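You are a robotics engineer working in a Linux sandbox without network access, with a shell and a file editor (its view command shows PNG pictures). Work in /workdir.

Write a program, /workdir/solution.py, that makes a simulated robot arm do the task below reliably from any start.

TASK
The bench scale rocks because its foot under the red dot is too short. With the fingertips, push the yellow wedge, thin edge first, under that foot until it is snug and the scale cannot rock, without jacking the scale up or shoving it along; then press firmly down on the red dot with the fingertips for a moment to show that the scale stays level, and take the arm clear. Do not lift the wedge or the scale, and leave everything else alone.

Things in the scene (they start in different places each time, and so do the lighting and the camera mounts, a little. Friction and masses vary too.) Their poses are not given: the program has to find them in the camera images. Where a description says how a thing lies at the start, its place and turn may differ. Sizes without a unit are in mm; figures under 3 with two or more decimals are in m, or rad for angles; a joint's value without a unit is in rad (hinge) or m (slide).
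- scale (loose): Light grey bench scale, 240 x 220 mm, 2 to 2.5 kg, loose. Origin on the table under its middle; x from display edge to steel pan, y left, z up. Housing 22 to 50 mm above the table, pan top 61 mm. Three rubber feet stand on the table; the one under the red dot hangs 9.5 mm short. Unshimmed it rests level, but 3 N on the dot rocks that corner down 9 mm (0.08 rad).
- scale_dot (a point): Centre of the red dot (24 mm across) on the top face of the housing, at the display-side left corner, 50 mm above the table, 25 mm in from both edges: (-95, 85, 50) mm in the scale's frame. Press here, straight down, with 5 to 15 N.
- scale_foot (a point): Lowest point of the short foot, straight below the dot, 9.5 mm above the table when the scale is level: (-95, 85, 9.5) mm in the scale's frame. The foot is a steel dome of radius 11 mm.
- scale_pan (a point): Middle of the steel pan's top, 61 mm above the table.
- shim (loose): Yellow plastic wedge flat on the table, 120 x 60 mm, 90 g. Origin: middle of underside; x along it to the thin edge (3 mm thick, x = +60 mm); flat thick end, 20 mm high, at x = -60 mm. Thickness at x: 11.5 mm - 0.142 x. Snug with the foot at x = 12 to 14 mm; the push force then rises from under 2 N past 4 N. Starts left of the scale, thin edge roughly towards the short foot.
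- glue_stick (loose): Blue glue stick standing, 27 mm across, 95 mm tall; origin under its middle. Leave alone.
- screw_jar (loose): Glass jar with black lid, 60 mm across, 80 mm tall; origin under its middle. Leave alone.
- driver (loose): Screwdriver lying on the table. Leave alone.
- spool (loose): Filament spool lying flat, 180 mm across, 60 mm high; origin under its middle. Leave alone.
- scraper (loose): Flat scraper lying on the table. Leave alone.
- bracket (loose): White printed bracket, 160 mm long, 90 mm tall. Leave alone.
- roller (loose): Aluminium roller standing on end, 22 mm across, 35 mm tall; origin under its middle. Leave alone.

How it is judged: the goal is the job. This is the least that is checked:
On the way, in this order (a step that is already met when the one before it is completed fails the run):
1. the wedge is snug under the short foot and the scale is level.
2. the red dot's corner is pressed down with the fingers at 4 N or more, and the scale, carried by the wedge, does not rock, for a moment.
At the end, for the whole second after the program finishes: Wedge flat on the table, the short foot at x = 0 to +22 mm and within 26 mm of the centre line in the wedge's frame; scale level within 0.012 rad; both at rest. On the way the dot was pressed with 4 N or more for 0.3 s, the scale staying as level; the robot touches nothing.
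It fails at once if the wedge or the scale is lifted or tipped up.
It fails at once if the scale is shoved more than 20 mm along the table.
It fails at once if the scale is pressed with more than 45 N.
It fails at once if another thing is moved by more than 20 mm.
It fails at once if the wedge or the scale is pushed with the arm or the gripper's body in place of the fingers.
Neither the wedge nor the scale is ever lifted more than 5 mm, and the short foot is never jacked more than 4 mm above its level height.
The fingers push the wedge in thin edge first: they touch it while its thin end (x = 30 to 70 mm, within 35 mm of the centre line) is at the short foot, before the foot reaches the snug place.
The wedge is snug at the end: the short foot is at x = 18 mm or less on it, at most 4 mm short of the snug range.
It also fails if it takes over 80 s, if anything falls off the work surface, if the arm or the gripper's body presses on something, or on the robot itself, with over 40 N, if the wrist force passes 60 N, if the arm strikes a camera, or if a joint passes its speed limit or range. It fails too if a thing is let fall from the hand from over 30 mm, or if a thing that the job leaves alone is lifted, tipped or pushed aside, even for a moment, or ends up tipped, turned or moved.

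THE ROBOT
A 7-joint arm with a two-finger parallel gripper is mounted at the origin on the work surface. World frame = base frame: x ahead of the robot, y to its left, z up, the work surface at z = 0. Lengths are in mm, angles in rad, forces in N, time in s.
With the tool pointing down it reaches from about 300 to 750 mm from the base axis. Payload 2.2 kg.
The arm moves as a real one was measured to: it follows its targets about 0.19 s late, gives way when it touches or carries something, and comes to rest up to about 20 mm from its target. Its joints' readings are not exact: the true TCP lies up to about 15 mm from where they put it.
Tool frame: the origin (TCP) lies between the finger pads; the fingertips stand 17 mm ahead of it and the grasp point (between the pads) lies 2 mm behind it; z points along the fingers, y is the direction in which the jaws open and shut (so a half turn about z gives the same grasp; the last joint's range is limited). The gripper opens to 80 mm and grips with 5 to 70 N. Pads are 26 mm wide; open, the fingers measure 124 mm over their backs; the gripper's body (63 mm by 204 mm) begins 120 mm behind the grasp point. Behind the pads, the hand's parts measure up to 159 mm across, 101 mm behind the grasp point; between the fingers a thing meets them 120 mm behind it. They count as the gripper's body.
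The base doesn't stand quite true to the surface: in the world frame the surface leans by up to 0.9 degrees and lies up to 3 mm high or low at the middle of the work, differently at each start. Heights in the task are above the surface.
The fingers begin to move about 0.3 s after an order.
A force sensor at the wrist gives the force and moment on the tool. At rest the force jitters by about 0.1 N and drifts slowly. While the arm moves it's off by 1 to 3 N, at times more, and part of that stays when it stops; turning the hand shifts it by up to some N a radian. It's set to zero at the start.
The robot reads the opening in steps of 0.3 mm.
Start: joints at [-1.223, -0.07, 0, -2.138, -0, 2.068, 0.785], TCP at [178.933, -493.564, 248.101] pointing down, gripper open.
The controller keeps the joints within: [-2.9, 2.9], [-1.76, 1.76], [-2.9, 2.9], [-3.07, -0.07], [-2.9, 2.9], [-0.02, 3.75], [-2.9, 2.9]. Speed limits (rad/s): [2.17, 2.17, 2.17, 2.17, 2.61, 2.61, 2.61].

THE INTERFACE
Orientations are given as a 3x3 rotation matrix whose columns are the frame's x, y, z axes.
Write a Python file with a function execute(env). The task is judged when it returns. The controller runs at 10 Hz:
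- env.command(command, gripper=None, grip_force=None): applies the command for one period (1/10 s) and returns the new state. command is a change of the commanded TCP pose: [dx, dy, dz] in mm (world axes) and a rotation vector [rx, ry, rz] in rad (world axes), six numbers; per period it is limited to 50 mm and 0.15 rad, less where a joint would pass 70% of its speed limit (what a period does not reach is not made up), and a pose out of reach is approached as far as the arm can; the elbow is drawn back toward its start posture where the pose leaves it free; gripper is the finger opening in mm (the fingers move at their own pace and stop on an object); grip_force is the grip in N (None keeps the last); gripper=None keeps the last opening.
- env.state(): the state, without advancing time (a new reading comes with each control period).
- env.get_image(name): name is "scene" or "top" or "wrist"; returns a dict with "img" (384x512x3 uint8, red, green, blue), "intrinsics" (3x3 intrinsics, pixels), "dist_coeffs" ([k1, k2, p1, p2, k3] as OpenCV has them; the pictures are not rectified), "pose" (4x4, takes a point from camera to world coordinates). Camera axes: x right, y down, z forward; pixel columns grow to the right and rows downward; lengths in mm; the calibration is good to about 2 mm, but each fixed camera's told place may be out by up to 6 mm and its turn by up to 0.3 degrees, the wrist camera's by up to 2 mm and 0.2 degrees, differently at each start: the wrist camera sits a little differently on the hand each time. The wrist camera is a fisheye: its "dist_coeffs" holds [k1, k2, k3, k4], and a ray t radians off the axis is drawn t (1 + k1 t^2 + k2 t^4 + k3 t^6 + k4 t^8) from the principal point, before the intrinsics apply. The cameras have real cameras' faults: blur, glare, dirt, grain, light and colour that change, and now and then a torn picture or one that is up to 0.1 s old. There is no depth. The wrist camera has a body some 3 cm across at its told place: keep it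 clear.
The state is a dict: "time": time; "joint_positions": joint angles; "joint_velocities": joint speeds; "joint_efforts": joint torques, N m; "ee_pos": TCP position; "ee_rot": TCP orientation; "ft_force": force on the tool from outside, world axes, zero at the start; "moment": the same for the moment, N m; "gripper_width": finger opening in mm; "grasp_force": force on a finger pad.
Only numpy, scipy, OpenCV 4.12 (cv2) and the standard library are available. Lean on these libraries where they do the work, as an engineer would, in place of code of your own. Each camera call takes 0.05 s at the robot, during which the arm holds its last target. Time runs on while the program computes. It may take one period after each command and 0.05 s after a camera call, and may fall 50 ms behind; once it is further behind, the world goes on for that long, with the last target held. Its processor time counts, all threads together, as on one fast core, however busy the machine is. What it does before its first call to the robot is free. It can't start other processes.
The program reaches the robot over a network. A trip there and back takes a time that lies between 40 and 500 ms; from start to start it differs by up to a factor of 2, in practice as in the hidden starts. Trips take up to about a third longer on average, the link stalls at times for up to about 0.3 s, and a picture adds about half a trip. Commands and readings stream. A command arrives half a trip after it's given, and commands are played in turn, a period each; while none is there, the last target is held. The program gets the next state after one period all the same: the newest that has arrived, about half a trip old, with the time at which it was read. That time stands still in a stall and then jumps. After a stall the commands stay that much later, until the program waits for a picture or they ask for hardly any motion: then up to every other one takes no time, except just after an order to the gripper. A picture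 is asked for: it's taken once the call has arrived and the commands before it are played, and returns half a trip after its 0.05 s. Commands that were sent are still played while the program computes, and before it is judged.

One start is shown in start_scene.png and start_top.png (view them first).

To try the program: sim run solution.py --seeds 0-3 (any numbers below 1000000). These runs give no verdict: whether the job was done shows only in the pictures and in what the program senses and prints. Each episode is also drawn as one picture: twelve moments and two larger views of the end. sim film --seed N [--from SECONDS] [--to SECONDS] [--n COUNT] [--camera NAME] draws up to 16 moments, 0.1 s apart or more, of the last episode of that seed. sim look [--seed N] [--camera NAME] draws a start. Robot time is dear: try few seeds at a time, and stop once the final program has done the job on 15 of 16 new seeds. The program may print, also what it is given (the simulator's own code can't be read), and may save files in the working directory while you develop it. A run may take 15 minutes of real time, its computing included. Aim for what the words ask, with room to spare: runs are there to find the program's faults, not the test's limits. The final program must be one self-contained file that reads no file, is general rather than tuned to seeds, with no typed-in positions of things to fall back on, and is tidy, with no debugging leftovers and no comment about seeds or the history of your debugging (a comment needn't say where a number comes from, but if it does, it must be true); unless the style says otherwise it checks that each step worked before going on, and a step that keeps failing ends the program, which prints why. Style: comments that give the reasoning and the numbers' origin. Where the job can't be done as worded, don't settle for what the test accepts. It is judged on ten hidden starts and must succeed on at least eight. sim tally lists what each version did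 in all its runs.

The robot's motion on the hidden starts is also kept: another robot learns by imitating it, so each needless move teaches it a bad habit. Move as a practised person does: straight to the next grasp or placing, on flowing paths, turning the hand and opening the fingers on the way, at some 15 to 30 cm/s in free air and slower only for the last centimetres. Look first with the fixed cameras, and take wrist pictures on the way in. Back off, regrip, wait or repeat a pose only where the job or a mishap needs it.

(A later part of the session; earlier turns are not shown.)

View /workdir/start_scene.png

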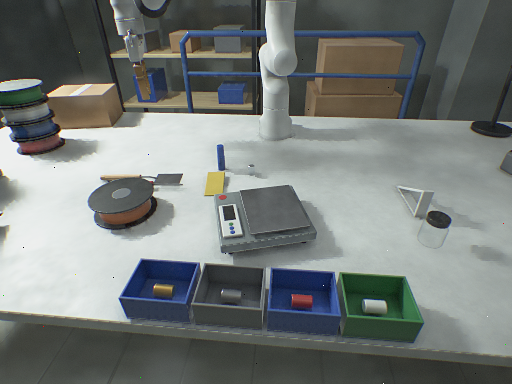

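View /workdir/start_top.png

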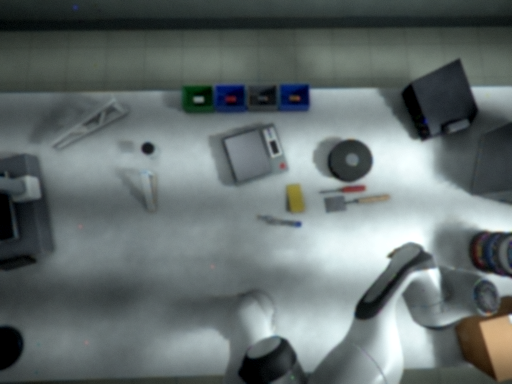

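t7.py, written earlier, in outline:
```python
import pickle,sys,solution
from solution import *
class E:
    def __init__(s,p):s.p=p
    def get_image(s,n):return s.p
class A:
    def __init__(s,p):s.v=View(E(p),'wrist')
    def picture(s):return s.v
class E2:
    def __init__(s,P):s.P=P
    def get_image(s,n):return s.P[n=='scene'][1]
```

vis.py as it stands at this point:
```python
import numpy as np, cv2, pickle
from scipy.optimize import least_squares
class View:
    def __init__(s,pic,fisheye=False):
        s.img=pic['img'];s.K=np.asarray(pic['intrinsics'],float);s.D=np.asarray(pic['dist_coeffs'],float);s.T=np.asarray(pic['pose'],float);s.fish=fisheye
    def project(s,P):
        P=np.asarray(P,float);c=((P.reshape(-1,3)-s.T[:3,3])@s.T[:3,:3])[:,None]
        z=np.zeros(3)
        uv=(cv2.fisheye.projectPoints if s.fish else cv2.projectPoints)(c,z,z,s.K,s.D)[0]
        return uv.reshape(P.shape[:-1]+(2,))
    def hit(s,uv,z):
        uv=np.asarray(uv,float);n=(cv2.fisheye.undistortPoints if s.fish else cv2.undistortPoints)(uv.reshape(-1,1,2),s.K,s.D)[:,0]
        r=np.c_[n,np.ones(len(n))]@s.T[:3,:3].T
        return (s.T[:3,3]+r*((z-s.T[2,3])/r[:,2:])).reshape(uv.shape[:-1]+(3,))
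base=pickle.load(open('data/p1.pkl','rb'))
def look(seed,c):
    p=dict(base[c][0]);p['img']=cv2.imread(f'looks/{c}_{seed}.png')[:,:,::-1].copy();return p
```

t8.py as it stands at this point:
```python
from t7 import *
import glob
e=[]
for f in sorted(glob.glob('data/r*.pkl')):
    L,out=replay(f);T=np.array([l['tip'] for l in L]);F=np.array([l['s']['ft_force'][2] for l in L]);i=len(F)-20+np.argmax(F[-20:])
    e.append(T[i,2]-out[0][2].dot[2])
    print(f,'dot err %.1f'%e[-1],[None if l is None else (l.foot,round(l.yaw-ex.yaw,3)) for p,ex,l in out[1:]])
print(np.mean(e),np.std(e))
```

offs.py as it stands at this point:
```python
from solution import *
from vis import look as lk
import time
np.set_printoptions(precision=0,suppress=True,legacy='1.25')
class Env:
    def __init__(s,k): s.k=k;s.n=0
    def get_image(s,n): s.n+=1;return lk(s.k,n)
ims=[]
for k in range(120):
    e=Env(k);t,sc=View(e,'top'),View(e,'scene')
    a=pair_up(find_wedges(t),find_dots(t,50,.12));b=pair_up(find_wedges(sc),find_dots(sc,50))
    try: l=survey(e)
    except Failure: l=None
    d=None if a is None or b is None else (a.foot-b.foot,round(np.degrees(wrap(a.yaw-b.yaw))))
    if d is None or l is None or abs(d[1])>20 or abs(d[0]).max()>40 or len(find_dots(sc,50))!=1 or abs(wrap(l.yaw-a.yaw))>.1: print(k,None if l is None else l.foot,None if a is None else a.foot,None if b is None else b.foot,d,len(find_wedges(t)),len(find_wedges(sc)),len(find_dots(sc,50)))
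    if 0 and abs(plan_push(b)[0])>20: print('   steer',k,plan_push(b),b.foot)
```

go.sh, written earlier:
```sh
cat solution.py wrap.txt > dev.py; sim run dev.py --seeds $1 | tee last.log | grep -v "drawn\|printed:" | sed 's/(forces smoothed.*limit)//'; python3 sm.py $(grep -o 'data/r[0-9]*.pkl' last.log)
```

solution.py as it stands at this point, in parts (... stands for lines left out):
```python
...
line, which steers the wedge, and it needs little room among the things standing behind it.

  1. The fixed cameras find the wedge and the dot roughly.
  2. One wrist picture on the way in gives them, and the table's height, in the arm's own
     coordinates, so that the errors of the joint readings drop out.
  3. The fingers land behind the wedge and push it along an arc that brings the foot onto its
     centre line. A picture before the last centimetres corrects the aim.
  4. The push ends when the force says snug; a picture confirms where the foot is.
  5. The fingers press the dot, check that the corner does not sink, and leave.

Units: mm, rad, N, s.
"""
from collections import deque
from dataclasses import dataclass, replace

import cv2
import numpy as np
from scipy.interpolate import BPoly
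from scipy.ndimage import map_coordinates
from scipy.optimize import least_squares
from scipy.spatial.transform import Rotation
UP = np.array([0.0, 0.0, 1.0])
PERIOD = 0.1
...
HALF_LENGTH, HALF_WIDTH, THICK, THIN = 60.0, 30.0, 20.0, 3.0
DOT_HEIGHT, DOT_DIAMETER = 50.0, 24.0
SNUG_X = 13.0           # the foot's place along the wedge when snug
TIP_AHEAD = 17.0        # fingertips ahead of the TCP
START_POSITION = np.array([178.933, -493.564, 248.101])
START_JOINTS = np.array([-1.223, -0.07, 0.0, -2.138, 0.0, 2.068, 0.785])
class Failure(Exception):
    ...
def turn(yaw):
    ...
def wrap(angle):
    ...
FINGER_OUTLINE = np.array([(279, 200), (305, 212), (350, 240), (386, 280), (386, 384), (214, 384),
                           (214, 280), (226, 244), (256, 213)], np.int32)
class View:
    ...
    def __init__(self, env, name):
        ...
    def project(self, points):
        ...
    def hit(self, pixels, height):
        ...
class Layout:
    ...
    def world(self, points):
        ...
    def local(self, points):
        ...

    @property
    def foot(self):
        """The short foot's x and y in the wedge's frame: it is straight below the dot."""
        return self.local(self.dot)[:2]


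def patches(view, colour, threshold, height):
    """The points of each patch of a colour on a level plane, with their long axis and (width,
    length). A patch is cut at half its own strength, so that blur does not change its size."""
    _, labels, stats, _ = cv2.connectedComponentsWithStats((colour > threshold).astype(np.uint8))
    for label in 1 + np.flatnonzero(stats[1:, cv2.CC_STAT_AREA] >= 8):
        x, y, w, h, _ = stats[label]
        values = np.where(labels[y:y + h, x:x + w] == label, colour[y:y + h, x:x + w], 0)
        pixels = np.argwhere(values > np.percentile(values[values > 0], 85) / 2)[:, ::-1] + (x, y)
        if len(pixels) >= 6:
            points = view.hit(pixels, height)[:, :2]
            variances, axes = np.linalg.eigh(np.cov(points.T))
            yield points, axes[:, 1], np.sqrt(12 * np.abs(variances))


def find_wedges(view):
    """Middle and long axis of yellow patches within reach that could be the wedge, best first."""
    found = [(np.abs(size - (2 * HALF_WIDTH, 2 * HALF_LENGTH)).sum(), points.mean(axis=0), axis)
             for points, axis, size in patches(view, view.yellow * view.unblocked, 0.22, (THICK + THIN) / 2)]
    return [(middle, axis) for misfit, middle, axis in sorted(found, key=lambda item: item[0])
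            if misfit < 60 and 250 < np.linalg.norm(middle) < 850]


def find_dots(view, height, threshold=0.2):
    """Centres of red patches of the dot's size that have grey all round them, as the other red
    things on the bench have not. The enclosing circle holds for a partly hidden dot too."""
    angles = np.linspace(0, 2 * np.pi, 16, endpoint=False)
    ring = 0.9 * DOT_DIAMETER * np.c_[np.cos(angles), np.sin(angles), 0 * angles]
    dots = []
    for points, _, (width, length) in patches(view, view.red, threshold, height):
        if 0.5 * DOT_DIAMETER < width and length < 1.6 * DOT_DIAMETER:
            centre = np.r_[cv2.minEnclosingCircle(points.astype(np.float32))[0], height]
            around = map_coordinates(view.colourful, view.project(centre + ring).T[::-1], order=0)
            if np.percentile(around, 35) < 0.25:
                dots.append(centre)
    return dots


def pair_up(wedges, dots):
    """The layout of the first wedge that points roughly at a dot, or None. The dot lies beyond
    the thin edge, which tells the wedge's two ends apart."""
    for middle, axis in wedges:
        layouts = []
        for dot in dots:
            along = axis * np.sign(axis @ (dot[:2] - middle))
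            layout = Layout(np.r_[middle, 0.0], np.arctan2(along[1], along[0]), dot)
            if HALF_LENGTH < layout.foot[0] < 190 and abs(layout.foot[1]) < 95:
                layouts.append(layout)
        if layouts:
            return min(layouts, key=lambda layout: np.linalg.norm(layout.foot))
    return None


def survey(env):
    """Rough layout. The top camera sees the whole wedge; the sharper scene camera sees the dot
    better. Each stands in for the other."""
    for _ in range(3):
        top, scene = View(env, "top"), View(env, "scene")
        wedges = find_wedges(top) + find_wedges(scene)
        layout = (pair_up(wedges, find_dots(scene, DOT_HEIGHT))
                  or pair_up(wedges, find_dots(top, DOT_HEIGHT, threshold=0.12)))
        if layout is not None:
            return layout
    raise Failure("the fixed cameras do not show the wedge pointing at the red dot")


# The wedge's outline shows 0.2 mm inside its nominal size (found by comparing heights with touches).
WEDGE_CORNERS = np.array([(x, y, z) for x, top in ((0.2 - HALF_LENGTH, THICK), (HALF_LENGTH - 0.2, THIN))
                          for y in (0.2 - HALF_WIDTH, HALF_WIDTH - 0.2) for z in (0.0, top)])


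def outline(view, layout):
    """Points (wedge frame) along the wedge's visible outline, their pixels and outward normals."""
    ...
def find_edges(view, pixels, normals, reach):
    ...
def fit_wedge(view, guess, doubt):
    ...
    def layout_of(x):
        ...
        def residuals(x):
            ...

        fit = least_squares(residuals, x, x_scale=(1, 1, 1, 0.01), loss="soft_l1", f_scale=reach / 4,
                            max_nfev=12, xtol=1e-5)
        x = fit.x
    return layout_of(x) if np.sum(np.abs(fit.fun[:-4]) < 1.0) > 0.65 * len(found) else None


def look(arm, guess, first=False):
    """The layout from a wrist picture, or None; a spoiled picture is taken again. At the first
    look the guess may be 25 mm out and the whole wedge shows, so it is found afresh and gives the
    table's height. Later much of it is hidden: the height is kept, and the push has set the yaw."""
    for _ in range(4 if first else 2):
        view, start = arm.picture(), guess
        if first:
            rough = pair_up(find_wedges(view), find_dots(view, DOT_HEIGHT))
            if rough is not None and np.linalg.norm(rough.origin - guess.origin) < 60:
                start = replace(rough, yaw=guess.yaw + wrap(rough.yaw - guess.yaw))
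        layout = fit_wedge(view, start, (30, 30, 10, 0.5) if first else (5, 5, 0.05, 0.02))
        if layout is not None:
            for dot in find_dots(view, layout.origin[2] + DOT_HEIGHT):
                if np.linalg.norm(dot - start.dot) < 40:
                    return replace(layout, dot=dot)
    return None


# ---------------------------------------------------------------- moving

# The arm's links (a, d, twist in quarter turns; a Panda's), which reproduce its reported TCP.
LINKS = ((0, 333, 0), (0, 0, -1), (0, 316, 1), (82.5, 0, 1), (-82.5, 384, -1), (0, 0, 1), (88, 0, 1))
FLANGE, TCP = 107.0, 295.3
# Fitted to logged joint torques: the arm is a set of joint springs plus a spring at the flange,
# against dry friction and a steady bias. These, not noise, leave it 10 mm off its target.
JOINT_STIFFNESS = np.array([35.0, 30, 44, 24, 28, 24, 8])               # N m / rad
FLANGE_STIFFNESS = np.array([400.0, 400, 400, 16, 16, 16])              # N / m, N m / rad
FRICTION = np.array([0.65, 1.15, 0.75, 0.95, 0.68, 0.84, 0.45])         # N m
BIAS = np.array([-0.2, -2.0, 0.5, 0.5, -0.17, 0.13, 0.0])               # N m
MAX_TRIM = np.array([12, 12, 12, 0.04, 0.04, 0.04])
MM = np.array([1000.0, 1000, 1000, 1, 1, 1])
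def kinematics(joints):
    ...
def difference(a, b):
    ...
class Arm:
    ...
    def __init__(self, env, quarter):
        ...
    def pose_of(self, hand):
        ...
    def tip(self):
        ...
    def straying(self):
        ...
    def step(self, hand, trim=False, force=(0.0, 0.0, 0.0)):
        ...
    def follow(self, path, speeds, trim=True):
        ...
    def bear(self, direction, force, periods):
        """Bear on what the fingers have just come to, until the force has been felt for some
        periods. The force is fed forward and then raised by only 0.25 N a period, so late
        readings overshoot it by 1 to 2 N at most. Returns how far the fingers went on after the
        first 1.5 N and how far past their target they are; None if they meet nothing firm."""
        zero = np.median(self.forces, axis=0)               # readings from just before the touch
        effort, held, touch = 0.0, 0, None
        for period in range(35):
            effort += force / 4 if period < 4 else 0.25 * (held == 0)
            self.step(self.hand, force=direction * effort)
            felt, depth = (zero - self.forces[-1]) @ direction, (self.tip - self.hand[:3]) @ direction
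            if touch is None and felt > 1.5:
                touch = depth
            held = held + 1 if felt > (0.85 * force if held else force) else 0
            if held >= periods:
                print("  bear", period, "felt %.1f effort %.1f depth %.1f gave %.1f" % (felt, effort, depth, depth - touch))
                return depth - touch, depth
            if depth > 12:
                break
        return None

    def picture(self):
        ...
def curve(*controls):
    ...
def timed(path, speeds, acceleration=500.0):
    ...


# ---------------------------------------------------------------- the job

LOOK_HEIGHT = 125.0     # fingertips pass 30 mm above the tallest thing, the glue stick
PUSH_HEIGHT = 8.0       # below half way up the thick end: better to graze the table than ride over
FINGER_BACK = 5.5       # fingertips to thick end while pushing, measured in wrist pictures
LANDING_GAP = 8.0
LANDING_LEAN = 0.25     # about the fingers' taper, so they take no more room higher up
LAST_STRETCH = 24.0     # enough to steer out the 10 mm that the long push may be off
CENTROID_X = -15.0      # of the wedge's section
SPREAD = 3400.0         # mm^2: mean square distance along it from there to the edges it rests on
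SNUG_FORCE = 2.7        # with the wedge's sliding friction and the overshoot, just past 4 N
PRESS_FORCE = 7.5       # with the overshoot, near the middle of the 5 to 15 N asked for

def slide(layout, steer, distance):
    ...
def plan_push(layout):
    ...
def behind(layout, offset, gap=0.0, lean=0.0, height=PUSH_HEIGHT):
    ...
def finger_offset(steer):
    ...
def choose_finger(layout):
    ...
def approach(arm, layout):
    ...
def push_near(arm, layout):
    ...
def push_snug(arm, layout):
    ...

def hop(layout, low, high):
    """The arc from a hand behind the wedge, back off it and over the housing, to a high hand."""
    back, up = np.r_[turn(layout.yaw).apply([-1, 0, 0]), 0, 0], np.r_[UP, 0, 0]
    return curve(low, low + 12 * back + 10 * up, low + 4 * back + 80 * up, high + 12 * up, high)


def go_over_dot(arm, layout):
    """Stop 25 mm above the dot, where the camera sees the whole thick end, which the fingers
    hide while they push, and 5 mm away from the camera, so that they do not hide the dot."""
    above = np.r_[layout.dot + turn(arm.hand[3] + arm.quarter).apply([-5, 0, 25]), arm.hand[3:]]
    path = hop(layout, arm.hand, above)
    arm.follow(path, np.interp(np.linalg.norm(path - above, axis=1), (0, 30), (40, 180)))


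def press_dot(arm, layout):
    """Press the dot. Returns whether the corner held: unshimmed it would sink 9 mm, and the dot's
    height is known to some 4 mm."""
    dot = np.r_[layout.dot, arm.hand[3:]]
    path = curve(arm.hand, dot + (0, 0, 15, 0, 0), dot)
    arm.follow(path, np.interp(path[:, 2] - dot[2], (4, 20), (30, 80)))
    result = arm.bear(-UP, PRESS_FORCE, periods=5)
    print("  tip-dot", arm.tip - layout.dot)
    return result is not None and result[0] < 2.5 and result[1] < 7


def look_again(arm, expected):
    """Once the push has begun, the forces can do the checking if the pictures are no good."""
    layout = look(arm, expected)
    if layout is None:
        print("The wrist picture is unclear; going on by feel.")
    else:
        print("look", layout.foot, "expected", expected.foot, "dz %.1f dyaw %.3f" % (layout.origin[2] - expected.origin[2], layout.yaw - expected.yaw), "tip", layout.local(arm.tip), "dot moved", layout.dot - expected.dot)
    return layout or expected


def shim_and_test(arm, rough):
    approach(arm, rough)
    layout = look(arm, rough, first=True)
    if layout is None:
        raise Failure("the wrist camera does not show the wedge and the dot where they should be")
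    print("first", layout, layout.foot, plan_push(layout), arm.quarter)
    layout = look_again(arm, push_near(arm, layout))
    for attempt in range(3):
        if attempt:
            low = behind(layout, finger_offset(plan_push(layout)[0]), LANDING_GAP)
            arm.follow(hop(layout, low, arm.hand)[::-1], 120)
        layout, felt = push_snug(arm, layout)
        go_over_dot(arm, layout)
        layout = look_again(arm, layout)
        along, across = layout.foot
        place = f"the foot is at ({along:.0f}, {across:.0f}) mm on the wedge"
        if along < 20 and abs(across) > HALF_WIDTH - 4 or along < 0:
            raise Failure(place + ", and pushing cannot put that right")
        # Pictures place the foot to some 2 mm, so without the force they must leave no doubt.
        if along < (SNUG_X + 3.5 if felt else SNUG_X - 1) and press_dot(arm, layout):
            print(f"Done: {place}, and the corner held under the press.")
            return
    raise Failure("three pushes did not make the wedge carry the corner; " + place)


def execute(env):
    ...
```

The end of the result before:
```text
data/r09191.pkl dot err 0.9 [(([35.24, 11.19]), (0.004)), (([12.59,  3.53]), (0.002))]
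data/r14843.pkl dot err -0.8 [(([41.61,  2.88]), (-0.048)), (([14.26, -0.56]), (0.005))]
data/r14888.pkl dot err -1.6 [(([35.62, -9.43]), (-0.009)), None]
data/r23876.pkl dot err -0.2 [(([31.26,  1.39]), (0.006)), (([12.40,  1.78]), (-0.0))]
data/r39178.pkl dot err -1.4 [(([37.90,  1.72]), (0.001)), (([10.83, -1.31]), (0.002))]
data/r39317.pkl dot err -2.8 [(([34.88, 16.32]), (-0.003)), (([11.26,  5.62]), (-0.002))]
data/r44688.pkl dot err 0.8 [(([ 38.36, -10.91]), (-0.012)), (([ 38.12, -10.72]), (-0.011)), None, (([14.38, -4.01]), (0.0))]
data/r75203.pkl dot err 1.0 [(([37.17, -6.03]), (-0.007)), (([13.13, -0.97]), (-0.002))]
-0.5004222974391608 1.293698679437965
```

```bash
cd /workdir; cat > t9.py <<'E'
from t7 import *
ims=[]
for f in sys.argv[1:]:
    L,out=replay(f)
    for p,ex,l in out:
      if l is None:
        v=A(p[1]).v;print(f,fit_wedge(v,ex,(5,5,.05,.02)),find_dots(v,ex.dot[2]),ex.dot,[s for _,_,s in patches(v,v.red,.2,ex.dot[2])][:6])
        pts,px,n=outline(v,ex);print(find_edges(v,px,n,14))
        ims.append(cv2.resize(np.hstack([p[1]['img'][120:280,190:370,::-1],np.dstack([np.clip(v.red*200,0,255).astype(np.uint8)[120:280,190:370]]*3)]),None,fx=3,fy=3))
cv2.imwrite('v.png',np.vstack(ims))
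E
python3 t9.py data/r14888.pkl data/r44688.pkl
```

View /workdir/v.png

```text
data/r14888.pkl Layout(origin=array([538.84,  44.94,   4.77]), yaw=np.float64(-1.9161524229136213), dot=array([529.99,  36.65,  54.78])) [] [529.99  36.65  54.78] [array([ 79.01, 107.59]), array([18.71, 97.93]), array([ 84.60, 159.44]), array([11.89, 21.44])]
[-3.68 -3.76 -3.80 -3.68 -3.62 -3.57 -3.38 -3.29 -3.15 -3.05 -3.00 -3.01 -3.07 -3.04 -3.08 -3.14   nan -2.28 -2.20 -2.10 -1.97 -1.96 -1.95 -1.88 -1.87 -1.80 -1.74 -1.70 -1.68 -1.65 -1.65 -1.55 -1.44
 -1.43 -1.47 -1.44 -1.38 -1.39 -1.37 -1.29 -1.31 -1.29 -1.24  1.91  1.94  1.93  1.94  1.93  1.82  1.64  1.69  1.78  1.78  1.83  1.76  1.85  1.72  1.66  1.77]
data/r44688.pkl Layout(origin=array([606.13, 111.76,   5.23]), yaw=np.float64(-2.7068053100212333), dot=array([592.15, 108.18,  55.23])) [] [592.15 108.18  55.23] [array([ 56.75, 170.82]), array([25.00, 37.12]), array([11.47, 20.36])]
[-2.43 -2.36 -2.37 -2.37 -2.39 -2.35 -2.26 -2.16 -2.13 -2.09 -2.10 -2.00 -2.04 -2.01  0.88  1.03  1.04  1.06  1.04  1.05  1.07  0.94  0.92  0.92  0.89  0.89  0.90  0.89  0.87  1.00  0.98  0.96  0.94
  0.90  0.78  0.78  0.75  0.73  0.68  0.67  0.66  2.16  2.12  2.10  2.08  2.05  2.01  1.94  1.77  1.59  1.48  1.46  1.40  1.37  1.31  1.36  1.39  1.36]
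```

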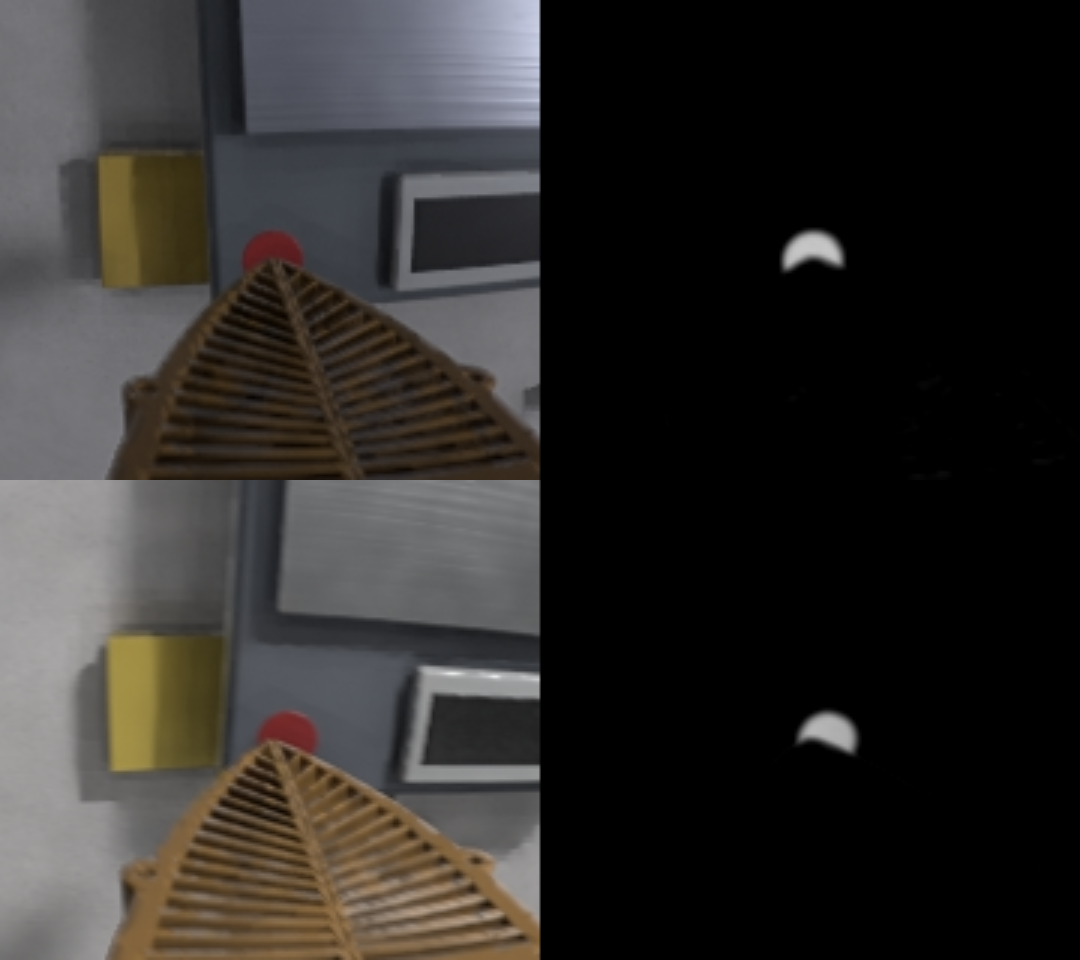

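```bash
cd /workdir; python3 - <<'E'
s=open('solution.py').read()
def rep(a,b):
    global s
    assert a in s,a
    s=s.replace(a,b)
rep("if 0.5 * DOT_DIAMETER < width and length < 1.6 * DOT_DIAMETER:","if width > 0.35 * DOT_DIAMETER and 0.6 * DOT_DIAMETER < length < 1.6 * DOT_DIAMETER:")
rep("Stop 25 mm above","Stop 30 mm above");rep("and 5 mm away","and 10 mm away");rep("[-5, 0, 25]","[-10, 0, 30]")
rep("(0, 30), (40, 180)","(0, 35), (30, 180)")
rep("low + 4 * back + 80 * up, high + 12 * up, high","low + 4 * back + 80 * up, high + 8 * up, high")
open('solution.py','w').write(s)
E
cat > offs2.py <<'E'
from solution import *
from vis import look as lk
np.set_printoptions(precision=0,suppress=True,legacy='1.25')
class Env:
    def __init__(s,k): s.k=k
    def get_image(s,n): return lk(s.k,n)
ims=[]
for k in range(120):
    e=Env(k);l=survey(e)
    for n,th in (('scene',.2),('top',.12)):
        v=View(e,n);ds=find_dots(v,50,th)
        if not any(np.linalg.norm(d-l.dot)<70 for d in ds): print('missing',k,n)
        for d in ds:
            if np.linalg.norm(d-l.dot)>70 and np.linalg.norm(d-l.origin)<330:
                print(k,n,d,l.local(d),l.foot);c=v.project(d)[0].astype(int)
                ims.append(cv2.resize(lk(k,n)['img'][c[1]-20:c[1]+20,c[0]-20:c[0]+20,::-1],None,fx=4,fy=4))
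while len(ims)%8: ims.append(ims[0]*0)
cv2.imwrite('v.png',np.vstack([np.hstack(ims[i:i+8]) for i in range(0,len(ims),8)]))
E
python3 offs2.py;python3 t8.py | sed 's/np.float64//g;s/array//g'
```

View /workdir/v.png

```text
7 top [ 579. -382.   50.] [ -58. -221.   50.] [157.  30.]
9 top [ 560. -399.   50.] [ -96. -309.   50.] [138. -46.]
13 top [565. -87.  50.] [199.  95.  50.] [119.  56.]
18 top [ 671. -446.   50.] [-205.   44.   50.] [160. -26.]
25 top [887. -68.  50.] [  3. 243.  50.] [105.  -7.]
28 top [ 865. -221.   50.] [ -55. -316.   50.] [136. -29.]
missing 32 top
32 top [522. 186.  50.] [96.  6. 50.] [158. -38.]
34 top [ 541. -363.   50.] [-266.  -21.   50.] [137.   2.]
35 top [ 594. -395.   50.] [   0. -176.   50.] [114.  -5.]
36 scene [ 591. -415.   50.] [-242.  -94.   50.] [106. -61.]
missing 39 top
42 top [899. -35.  50.] [ -8. 300.  50.] [172. -42.]
42 top [892. -74.  50.] [ 31. 310.  50.] [172. -42.]
45 scene [ 643. -129.   50.] [-169.   15.   50.] [62. 48.]
missing 45 top
45 top [ 645. -160.   50.] [-139.   14.   50.] [62. 48.]
46 top [907.  77.  50.] [-195.  219.   50.] [ 78. -79.]
47 top [903.  80.  50.] [-206.  -26.   50.] [108. -61.]
48 scene [ 690. -377.   50.] [-191.   82.   50.] [182. -21.]
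48 scene [ 718. -391.   50.] [-215.   63.   50.] [182. -21.]
48 scene [ 739. -435.   50.] [-264.   63.   50.] [182. -21.]
51 top [ 630. -114.   50.] [280.  30.  50.] [ 74. -54.]
52 top [ 632. -416.   50.] [  -7. -248.   50.] [147.  49.]
52 top [ 598. -420.   50.] [ -38. -233.   50.] [147.  49.]
52 top [ 589. -453.   50.] [ -63. -256.   50.] [147.  49.]
54 top [ 665. -376.   50.] [ 139. -203.   50.] [91. 48.]
65 top [909.  70.  50.] [ 181. -245.   50.] [156.  57.]
65 top [ 900. -224.   50.] [-113. -250.   50.] [156.  57.]
67 scene [ 534. -481.   50.] [-280.  -94.   50.] [131.  -8.]
67 scene [ 700. -378.   50.] [-106. -185.   50.] [131.  -8.]
68 top [870.  62.  50.] [ 52. 263.  50.] [107. -35.]
70 top [ 637. -199.   50.] [190.  52.  50.] [107.   7.]
70 top [ 615. -403.   50.] [ 260. -140.   50.] [107.   7.]
70 top [ 578. -436.   50.] [ 242. -186.   50.] [107.   7.]
73 top [ 892. -110.   50.] [-167.  -75.   50.] [136.  -4.]
74 scene [ 748. -331.   50.] [ 149. -240.   50.] [157. -11.]
74 top [ 608. -379.   50.] [   6. -199.   50.] [157. -11.]
74 top [ 585. -403.   50.] [ -27. -207.   50.] [157. -11.]
75 scene [ 649. -436.   50.] [  74. -312.   50.] [154. -58.]
77 top [ 572. -442.   50.] [-298.  129.   50.] [142.  46.]
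79 top [409. -70.  50.] [289. -40.  50.] [76. 25.]
83 scene [ 756. -446.   50.] [ 161. -211.   50.] [79. 43.]
83 scene [ 754. -423.   50.] [ 170. -189.   50.] [79. 43.]
87 top [913. -12.  50.] [-233.   60.   50.] [151.  -8.]
87 top [872. -18.  50.] [-191.   60.   50.] [151.  -8.]
87 top [876. -57.  50.] [-189.   99.   50.] [151.  -8.]
88 top [907.  82.  50.] [-170.  248.   50.] [133. -35.]
90 top [ 624. -439.   50.] [-303.   99.   50.] [ 77. -51.]
93 top [875. -79.  50.] [ -77. -167.   50.] [93. -8.]
99 top [759. -31.  50.] [287.  54.  50.] [94. -9.]
101 top [ 906. -107.   50.] [  98. -232.   50.] [171.  35.]
106 scene [ 648. -368.   50.] [-231.   21.   50.] [121.  -2.]
106 scene [ 729. -400.   50.] [-257.  -62.   50.] [121.  -2.]
111 top [615. 115.  50.] [308.  50.  50.] [108. -35.]
111 top [ 606. -415.   50.] [-141. -231.   50.] [108. -35.]
114 top [916.  65.  50.] [-288.   -4.   50.] [131. -33.]
data/r09191.pkl dot err 0.9 [(([35.24, 11.19]), (0.004)), (([12.59,  3.53]), (0.002))]
data/r14843.pkl dot err -0.8 [(([41.61,  2.88]), (-0.048)), (([14.26, -0.56]), (0.005))]
data/r14888.pkl dot err -1.6 [(([35.62, -9.43]), (-0.009)), (([12.31, -5.19]), (0.018))]
data/r23876.pkl dot err -0.2 [(([31.26,  1.39]), (0.006)), (([12.40,  1.78]), (-0.0))]
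data/r39178.pkl dot err -1.4 [(([37.90,  1.72]), (0.001)), (([10.83, -1.31]), (0.002))]
data/r39317.pkl dot err -2.8 [(([34.88, 16.32]), (-0.003)), (([11.26,  5.62]), (-0.002))]
data/r44688.pkl dot err 0.8 [(([ 38.36, -10.91]), (-0.012)), (([ 38.12, -10.72]), (-0.011)), (([14.96, -2.77]), (-0.007)), (([14.38, -4.01]), (0.0))]
data/r75203.pkl dot err 1.0 [(([37.17, -6.03]), (-0.007)), (([13.13, -0.97]), (-0.002))]
-0.5004222974391608 1.293698679437965
```

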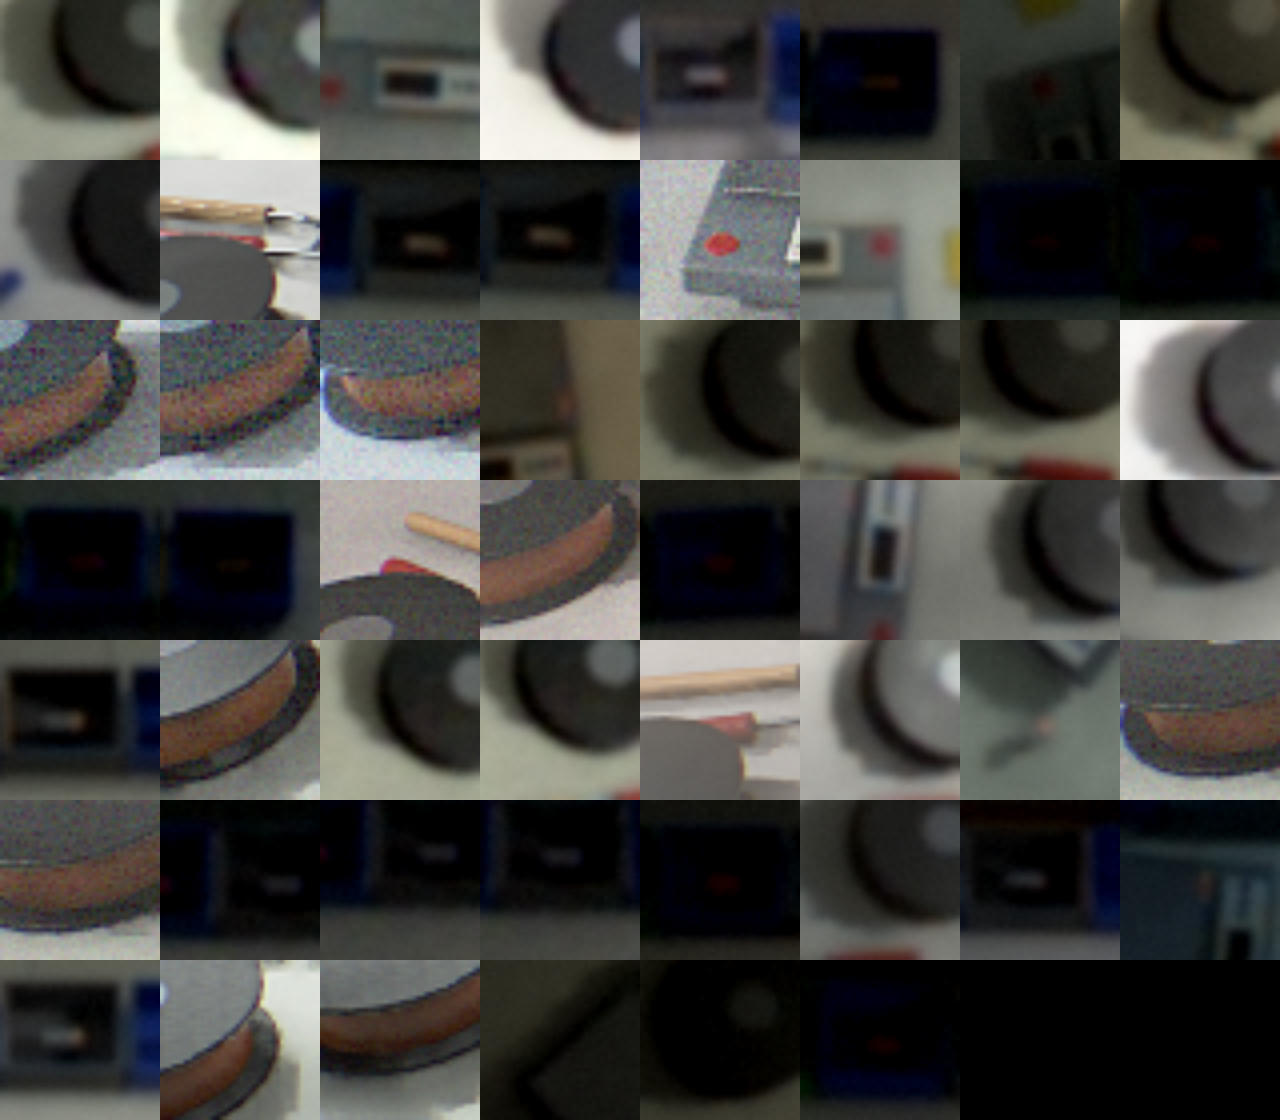

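```bash
cd /workdir; python3 - <<'E'
s=open('solution.py').read()
def sub(a,b,new):
    global s
    i=s.index(a);j=s.index(b,i) if b else len(s);s=s[:i]+new+s[j:]
def rep(a,b):
    global s
    assert a in s,a
    s=s.replace(a,b)
sub("def patches","def find_wedges",'''def patches(view, colour, threshold, height):
    """The points of each patch of a colour on a level plane, with their long axis and (width,
    length), the strongest patch first. A patch is cut at half its own strength, so that blur does
    not change its size."""
    _, labels, stats, _ = cv2.connectedComponentsWithStats((colour > threshold).astype(np.uint8))
    found = []
    for label in 1 + np.flatnonzero(stats[1:, cv2.CC_STAT_AREA] >= 8):
        x, y, w, h, _ = stats[label]
        values = np.where(labels[y:y + h, x:x + w] == label, colour[y:y + h, x:x + w], 0)
        strength = np.percentile(values[values > 0], 85)
        pixels = np.argwhere(values > strength / 2)[:, ::-1] + (x, y)
        if len(pixels) >= 6:
            points = view.hit(pixels, height)[:, :2]
            variances, axes = np.linalg.eigh(np.cov(points.T))
            found.append((strength, (points, axes[:, 1], np.sqrt(12 * np.abs(variances)))))
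    return [patch for _, patch in sorted(found, key=lambda item: -item[0])]


''')
sub("def pair_up","# The wedge's outline",'''def pair_up(wedges, dots):
    """The layout of the first wedge and dot that point roughly at each other, or None. The dot
    lies beyond the thin edge, which tells the wedge's two ends apart. The limits are some 40 mm
    wider than the starts vary."""
    for middle, axis in wedges:
        for dot in dots:
            along = axis * np.sign(axis @ (dot[:2] - middle))
            layout = Layout(np.r_[middle, 0.0], np.arctan2(along[1], along[0]), dot)
            if HALF_LENGTH < layout.foot[0] < 190 and abs(layout.foot[1]) < 95:
                return layout
    return None


def survey(env):
    """Rough layout. The top camera sees the whole wedge; the sharper scene camera sees the dot
    better. A dot that both see comes first, but each can stand in for the other."""
    for _ in range(3):
        top, scene = View(env, "top"), View(env, "scene")
        dots, top_dots = find_dots(scene, DOT_HEIGHT), find_dots(top, DOT_HEIGHT, threshold=0.12)
        agreed = [dot for dot in dots if any(np.linalg.norm(dot - other) < 30 for other in top_dots)]
        layout = pair_up(find_wedges(top) + find_wedges(scene), agreed + dots + top_dots)
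        if layout is not None:
            return layout
    raise Failure("the fixed cameras do not show the wedge pointing at the red dot")


''')
rep('''            if rough is not None and np.linalg.norm(rough.origin - guess.origin) < 60:
''','''            if rough is not None and np.linalg.norm(rough.dot - guess.dot) < 60:
''')
rep('''have grey all round them, as the other red
    things on the bench have not. The''','''have grey round them, unlike the red thing in
    a blue bin. The''')
open('solution.py','w').write(s)
E
python3 offs2.py | grep -A2 missing; python3 offs.py | awk '{print}' | head -30; bash go.sh 45,75,100,35
```

View /workdir/v.png

```text
missing 32 scene
32 scene [449. 202.  50.] [207. -72.  50.] [144. -30.]
34 top [ 541. -363.   50.] [-266.  -21.   50.] [137.   2.]
--
missing 39 top
42 top [892. -74.  50.] [ 31. 310.  50.] [172. -42.]
42 top [899. -35.  50.] [ -8. 300.  50.] [172. -42.]
5 [87. 60.] [105.  53.] [101.  60.] (array([ 4., -7.]), 3) 1 2 3
6 [130. -17.] [129. -24.] [136.   3.] (array([ -7., -27.]), 5) 1 3 2
13 [119.  56.] [129.  64.] [142.  33.] (array([-13.,  31.]), -13) 1 4 2
14 [ 75. -28.] [121. -29.] [124. -33.] (array([-3.,  3.]), -4) 1 1 4
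16 [ 91. -27.] [ 91. -27.] [ 90. -53.] (array([ 1., 26.]), -15) 1 1 2
17 [149.  18.] [116.   7.] [118.  28.] (array([ -2., -21.]), 2) 1 1 2
19 [143.   7.] [132.   6.] [123.   5.] (array([9., 1.]), -3) 1 4 2
21 [122.  27.] [142.  22.] [138.  49.] (array([  4., -27.]), 3) 1 1 2
23 [128. -13.] [136.  12.] [142.  11.] (array([-5.,  1.]), 0) 1 2 2
29 [136.  52.] [97. 25.] [84. 41.] (array([ 13., -16.]), 6) 1 1 2
30 [163.  -9.] [140.  13.] [130.  34.] (array([  9., -20.]), 5) 1 5 2
34 [137.   2.] [130. -26.] [137.  -6.] (array([ -6., -19.]), 1) 1 2 2
36 [106. -61.] [113. -41.] [110. -18.] (array([  3., -23.]), 3) 1 1 2
37 [82. 58.] [113.  37.] [120.  12.] (array([-8., 26.]), -10) 1 4 2
39 [148.  21.] None [139. -10.] None 1 1 1
45 [169. -15.] [139. -14.] [135.  15.] (array([  4., -29.]), 8) 1 7 2
46 [ 78. -79.] [ 90. -39.] [ 96. -61.] (array([-6., 22.]), -6) 2 1 2
48 [182. -21.] [139. -17.] [139.  11.] (array([ -0., -28.]), 9) 2 7 4
51 [ 74. -54.] [ 99. -27.] [105. -56.] (array([-7., 29.]), -16) 3 4 2
53 [146.  -9.] [136.   9.] [131. -15.] (array([ 5., 24.]), -9) 1 5 2
57 [75. 20.] [106. -10.] [100. -27.] (array([ 5., 17.]), -3) 1 1 2
67 [131.  -8.] [118.   4.] [109.  18.] (array([  9., -14.]), 1) 2 1 3
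68 [107. -35.] [128. -34.] [129. -55.] (array([-1., 21.]), -6) 5 4 2
74 [157. -11.] [122. -23.] [120. -17.] (array([ 2., -5.]), 1) 1 5 2
75 [154. -58.] [125. -55.] [118. -57.] (array([7., 2.]), -6) 1 1 3
78 [116.  52.] [125.  20.] [109.  30.] (array([ 16., -10.]), 5) 1 4 2
81 [121.  73.] [118.  29.] [106.  25.] (array([12.,  4.]), 3) 1 1 2
83 [79. 43.] [108.  16.] [106.  37.] (array([  2., -21.]), 8) 1 1 3
86 [102.  66.] [129.  40.] [132.   7.] (array([-3., 34.]), -13) 1 5 3
87 [151.  -8.] [106.   1.] [118.   5.] (array([-12.,  -4.]), 4) 4 3 2
seed 45: ran (14.72 s)
  peaks : {'wrist_N': 9.3, 'joint_speed': 0.21}
    first Layout(origin=array([ 635.79, -282.25,    4.04]), yaw=1.614085220946864, dot=array([ 637.68, -148.27,   54.04])) [133.77  -7.69] [ -2.64 120.93] -1.5707963267948966
    look [41.49  1.78] expected [37.00 -1.07] dz -0.0 dyaw -0.007 tip [-65.79   3.41   8.56] dot moved [-0.65  2.50 -0.00]
      bear 8 felt 3.3 effort 3.7 depth -1.2 gave 0.9
    look [13.29  0.61] expected [13.01  0.00] dz -0.0 dyaw -0.008 tip [16.24 11.08 81.13] dot moved [ 0.67 -0.04 -0.00]
      bear 10 felt 8.7 effort 8.2 depth -0.8 gave 0.5
      tip-dot [-2.07 -0.75  0.83]
    Done: the foot is at (13, 1) mm on the wedge, and the corner held under the press.
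    saved data/r50211.pkl pics 5
seed 75: ran (15.15 s, 0.06 s of it while the program computed)
  peaks : {'wrist_N': 9.95, 'joint_speed': 0.23}
    first Layout(origin=array([ 419.52, -216.36,    0.17]), yaw=0.6499317067104149, dot=array([ 552.39, -190.24,   50.17])) [121.58 -59.61] [-21.43 118.44] -1.5707963267948966
    look [ 34.12 -13.02] expected [36.68 -8.73] dz 0.0 dyaw 0.010 tip [-65.69  10.88   7.17] dot moved [-0.56  0.11  0.00]
      bear 10 felt 2.9 effort 4.2 depth 0.1 gave 1.3
    look [11.35 -4.18] expected [13.62 -5.08] dz -0.0 dyaw -0.020 tip [ 9.72  6.66 78.89] dot moved [ 0.95 -0.24 -0.00]
      bear 11 felt 8.7 effort 8.5 depth 0.4 gave 0.3
      tip-dot [-0.37  0.74 -0.36]
    Done: the foot is at (11, -4) mm on the wedge, and the corner held under the press.
    saved data/r81812.pkl pics 5
seed 100: ran (15.15 s, 0.05 s of it while the program computed)
  peaks : {'wrist_N': 8.28, 'joint_speed': 0.2}
    first Layout(origin=array([525.47, -36.55,   3.01]), yaw=0.978594964349724, dot=array([636.98,  27.00,  53.01])) [114.97 -57.05] [-22.31 111.25] -1.5707963267948966
    look [ 35.79 -12.46] expected [36.65 -9.09] dz 0.0 dyaw 0.014 tip [-65.26  11.07   7.33] dot moved [-1.29  1.42  0.00]
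      bear 12 felt 3.0 effort 4.7 depth 1.4 gave 1.1
    look [11.50 -4.38] expected [13.60 -3.71] dz -0.0 dyaw -0.019 tip [ 8.51  8.07 78.93] dot moved [ 1.76 -0.75 -0.00]
      bear 10 felt 7.9 effort 8.2 depth 1.3 gave 0.6
      tip-dot [-0.82 -0.02 -1.34]
    Done: the foot is at (12, -4) mm on the wedge, and the corner held under the press.
    saved data/r66890.pkl pics 5
seed 35: ran (12.93 s)
  peaks : {'wrist_N': 10.92, 'joint_speed': 0.2}
    first Layout(origin=array([ 445.31, -297.65,   -0.52]), yaw=1.0100200760146347, dot=array([ 496.72, -213.37,   49.48])) [98.72  1.28] [ 0.69 85.72] -1.5707963267948966
    look [36.06 -0.04] expected [37.00  0.28] dz -0.0 dyaw 0.000 tip [-66.61  -2.13   8.51] dot moved [-0.78  1.23 -0.00]
      bear 6 felt 3.5 effort 3.2 depth -1.8 gave 1.1
    look [11.98  0.16] expected [13.00 -0.00] dz -0.0 dyaw 0.000 tip [13.98 13.27 82.55] dot moved [ 1.21 -0.95 -0.00]
      bear 9 felt 9.9 effort 8.0 depth -2.8 gave 0.3
      tip-dot [-0.51 -1.48  2.75]
    Done: the foot is at (12, 0) mm on the wedge, and the corner held under the press.
    saved data/r91974.pkl pics 5
4 run
data/r50211.pkl dz -0.7..0.6 xerr -1.7..0.6 yerr 3.5 peak push 4.1 Fz in push 1.2 trim [ 0.2  1.1  0.8] q7 0.6 pic dt 0.40
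data/r81812.pkl dz -1.0..2.5 xerr -2.8..1.7 yerr 4.1 peak push 3.5 Fz in push 1.6 trim [ 2.8  0.9 -2.1] q7 1.7 pic dt 0.48
data/r66890.pkl dz -0.8..2.3 xerr -2.4..1.4 yerr 3.5 peak push 3.9 Fz in push 1.4 trim [ 2.2  0.5 -1.4] q7 1.8 pic dt 0.35
data/r91974.pkl dz 0.4..0.8 xerr -3.0..0.7 yerr 2.0 peak push 4.4 Fz in push 1.2 trim [ 2.1  0.4 -1.2] q7 0.9 pic dt 0.33
```

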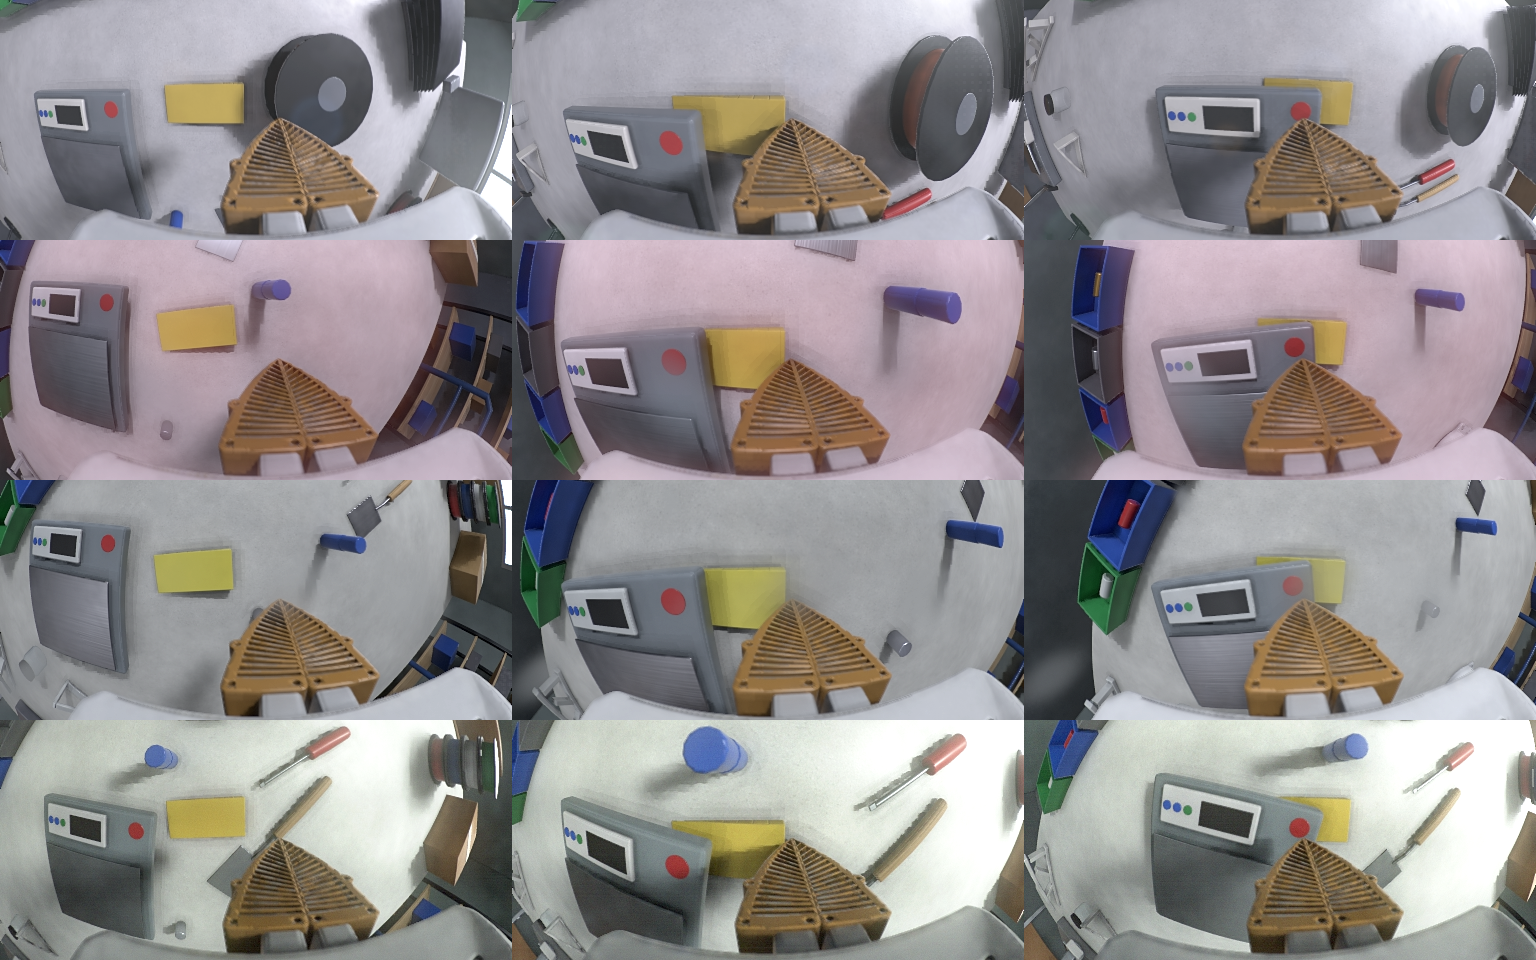

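```bash
cd /workdir; python3 - <<'E'
import re
s=open('solution.py').read()
def sub(a,b,new):
    global s
    i=s.index(a);j=s.index(b,i) if b else len(s);s=s[:i]+new+s[j:]
def rep(a,b):
    global s
    assert a in s,a
    s=s.replace(a,b)
sub('def look(','# ------','''def look(arm, guess, first=False):
    """The layout from a wrist picture, or None; a spoiled picture is taken again. At the first
    look the guess may be 25 mm out and the whole wedge shows, so it is found afresh and gives the
    table's height. Later much of it is hidden: the height is kept, the push has set the yaw, and
    it is sought afresh only if it is not where the fingers should have left it."""
    for _ in range(4 if first else 2):
        view = arm.picture()
        layout = None if first else fit_wedge(view, guess, (5, 5, 0.05, 0.02))
        if layout is None:
            rough = pair_up(find_wedges(view), find_dots(view, DOT_HEIGHT))
            if rough is not None and abs(wrap(rough.yaw - guess.yaw)) < 0.7:
                rough.yaw = guess.yaw + wrap(rough.yaw - guess.yaw)
                layout = fit_wedge(view, rough, (30, 30, 10, 0.5))
            elif first:
                layout = fit_wedge(view, guess, (30, 30, 10, 0.5))
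        if layout is not None:
            for dot in find_dots(view, layout.origin[2] + DOT_HEIGHT):
                if np.linalg.norm(dot - guess.dot) < 45:
                    return replace(layout, dot=dot)
    return None


''')
rep('''                print("  bear", period, "felt %.1f effort %.1f depth %.1f gave %.1f" % (felt, effort, depth, depth - touch))
                return depth - touch, depth
''','''                return felt, depth - touch, depth
''')
rep('''Returns how far the fingers went on after the
        first 1.5 N and how far past their target they are; None if they meet nothing firm."""''','''Returns the force, how far the fingers went
        on after the first 1.5 N and how far past their target they are; None if nothing resists."""''')
sub('''    result = arm.bear(-UP''','def look_again','''    result = arm.bear(-UP, PRESS_FORCE, periods=5)
    if result is None:
        return False
    force, sunk, depth = result
    print(f"Pressed the dot with {force:.1f} N; it gave {sunk:.1f} mm, {-depth:+.1f} mm from its seen height.")
    return sunk < 2.5 and depth < 7


''')
sub('''    else:
        print("look"''','''    return layout or expected''','')
rep('''    print("first", layout, layout.foot, plan_push(layout), arm.quarter)
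''','')
rep("LANDING_GAP = 8.0\n","LANDING_GAP = 6.0       # things stand as near as 30 mm behind the wedge\n")
rep('''  4. The push ends when the force says snug; a picture confirms where the foot is.
''','''  4. The push ends when the force says snug; a picture on the way to the dot confirms it.
''')
rep('''def shim_and_test(arm, rough):
''','''def shim_and_test(arm, rough):
    """The job. If picture or press shows that the wedge is not snug, go back and push again."""
''')
rep("if along < 20 and abs(across) > HALF_WIDTH - 4 or along < 0:","if along < 0 or (along < 20 and abs(across) > HALF_WIDTH - 4):")
rep('''({along:.0f}, {across:.0f})''','''({along:.1f}, {across:.1f})''')
rep('''    felt = ''','''    felt = ''') if 0 else None
open('solution.py','w').write(s)
E
cat > fault.txt <<'E'

_ex0 = execute
def execute(env):
    g = globals(); over, snug, beh = go_over_dot, push_snug, behind
    mode = int(env.get_image('top')['pose'][0, 3] * 1e4) % 100000 == 75203
    def restore(arm, layout):
        g.update(behind=beh, push_snug=snug); over(arm, layout)
    g['go_over_dot'] = restore
    if mode:
        print('FAULT: fingers pass over the wedge')
        g['behind'] = lambda l, o, gap=0., lean=0., height=27.: beh(l, o, gap, lean, height)
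    else:
        print('FAULT: push stops short')
        def short(arm, layout):
            end = slide(layout, 0, 16); arm.follow(curve(arm.hand, beh(end, layout.local(arm.hand[:3])[1])), 30); return slide(layout, 0, layout.foot[0] - 13), True
        g['push_snug'] = short
    la = look_again
    def spy(arm, e):
        l = la(arm, e); print('look', l.foot, 'expected', e.foot); return l
    g['look_again'] = spy
    _ex0(env)
E
cat solution.py fault.txt > fault.py; sim run fault.py --seeds 0-1; sim tally
```

```text
seed 0: ran (25.93 s)
  peaks (forces smoothed over 0.04 s; joint_speed as a share of its limit): {'wrist_N': 9.35, 'joint_speed': 0.2}
  printed:
    FAULT: fingers pass over the wedge
    look [137.28045762 -37.85328177] expected [36.9015781  -4.85305817]
    look [138.25269973 -36.91300781] expected [ 15.64178474 -22.85958521]
    look [12.95797048 -9.52260558] expected [16.56972192 -0.64608827]
    Pressed the dot with 9.3 N; it gave 0.3 mm, +1.3 mm from its seen height.
    Done: the foot is at (13.0, -9.5) mm on the wedge, and the corner held under the press.
seed 1: ran (20.62 s)
  peaks (forces smoothed over 0.04 s; joint_speed as a share of its limit): {'wrist_N': 8.75, 'joint_speed': 0.33}
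  printed:
    FAULT: push stops short
    look [40.59227674  4.36269622] expected [36.9644636   2.91651638]
    look [29.1944342   3.79789749] expected [13.          4.36269622]
    look [12.40669282 -0.74875751] expected [13.0630249  0.0136585]
    Pressed the dot with 8.5 N; it gave 0.5 mm, -1.4 mm from its seen height.
    Done: the foot is at (12.4, -0.7) mm on the wedge, and the corner held under the press.
seed 0 drawn, picture: /workdir/pics/film_20_0.png
seed 1 drawn, picture: /workdir/pics/film_20_1.png
2 run
version 1, probe.py: 2 runs, on seeds 0-1; peak wrist force 0 N, highest fall 0 mm, largest shift of a thing to be left alone 0 mm
version 2, exp1.py: 2 runs, on seeds 0-1; peak wrist force 10 N, highest fall 0 mm, largest shift of a thing to be left alone 0 mm
version 3, dev.py: 2 runs, on seeds 0-1; peak wrist force 11 N, highest fall 0 mm, largest shift of a thing to be left alone 0 mm
version 4, dev.py: 4 runs, on seeds 5,19,60,98; peak wrist force 11 N, highest fall 0 mm, largest shift of a thing to be left alone 0 mm
version 5, dev.py: 4 runs, on seeds 49,60,76,98; peak wrist force 11 N, highest fall 0 mm, largest shift of a thing to be left alone 0 mm
version 6, dev.py: 4 runs, on seeds 35,45,75,100; peak wrist force 11 N, highest fall 0 mm, largest shift of a thing to be left alone 0 mm
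version 7, fault.py: 2 runs, on seeds 0-1; peak wrist force 9 N, highest fall 0 mm, largest shift of a thing to be left alone 0 mm
The program as it stands hasn't run.
```

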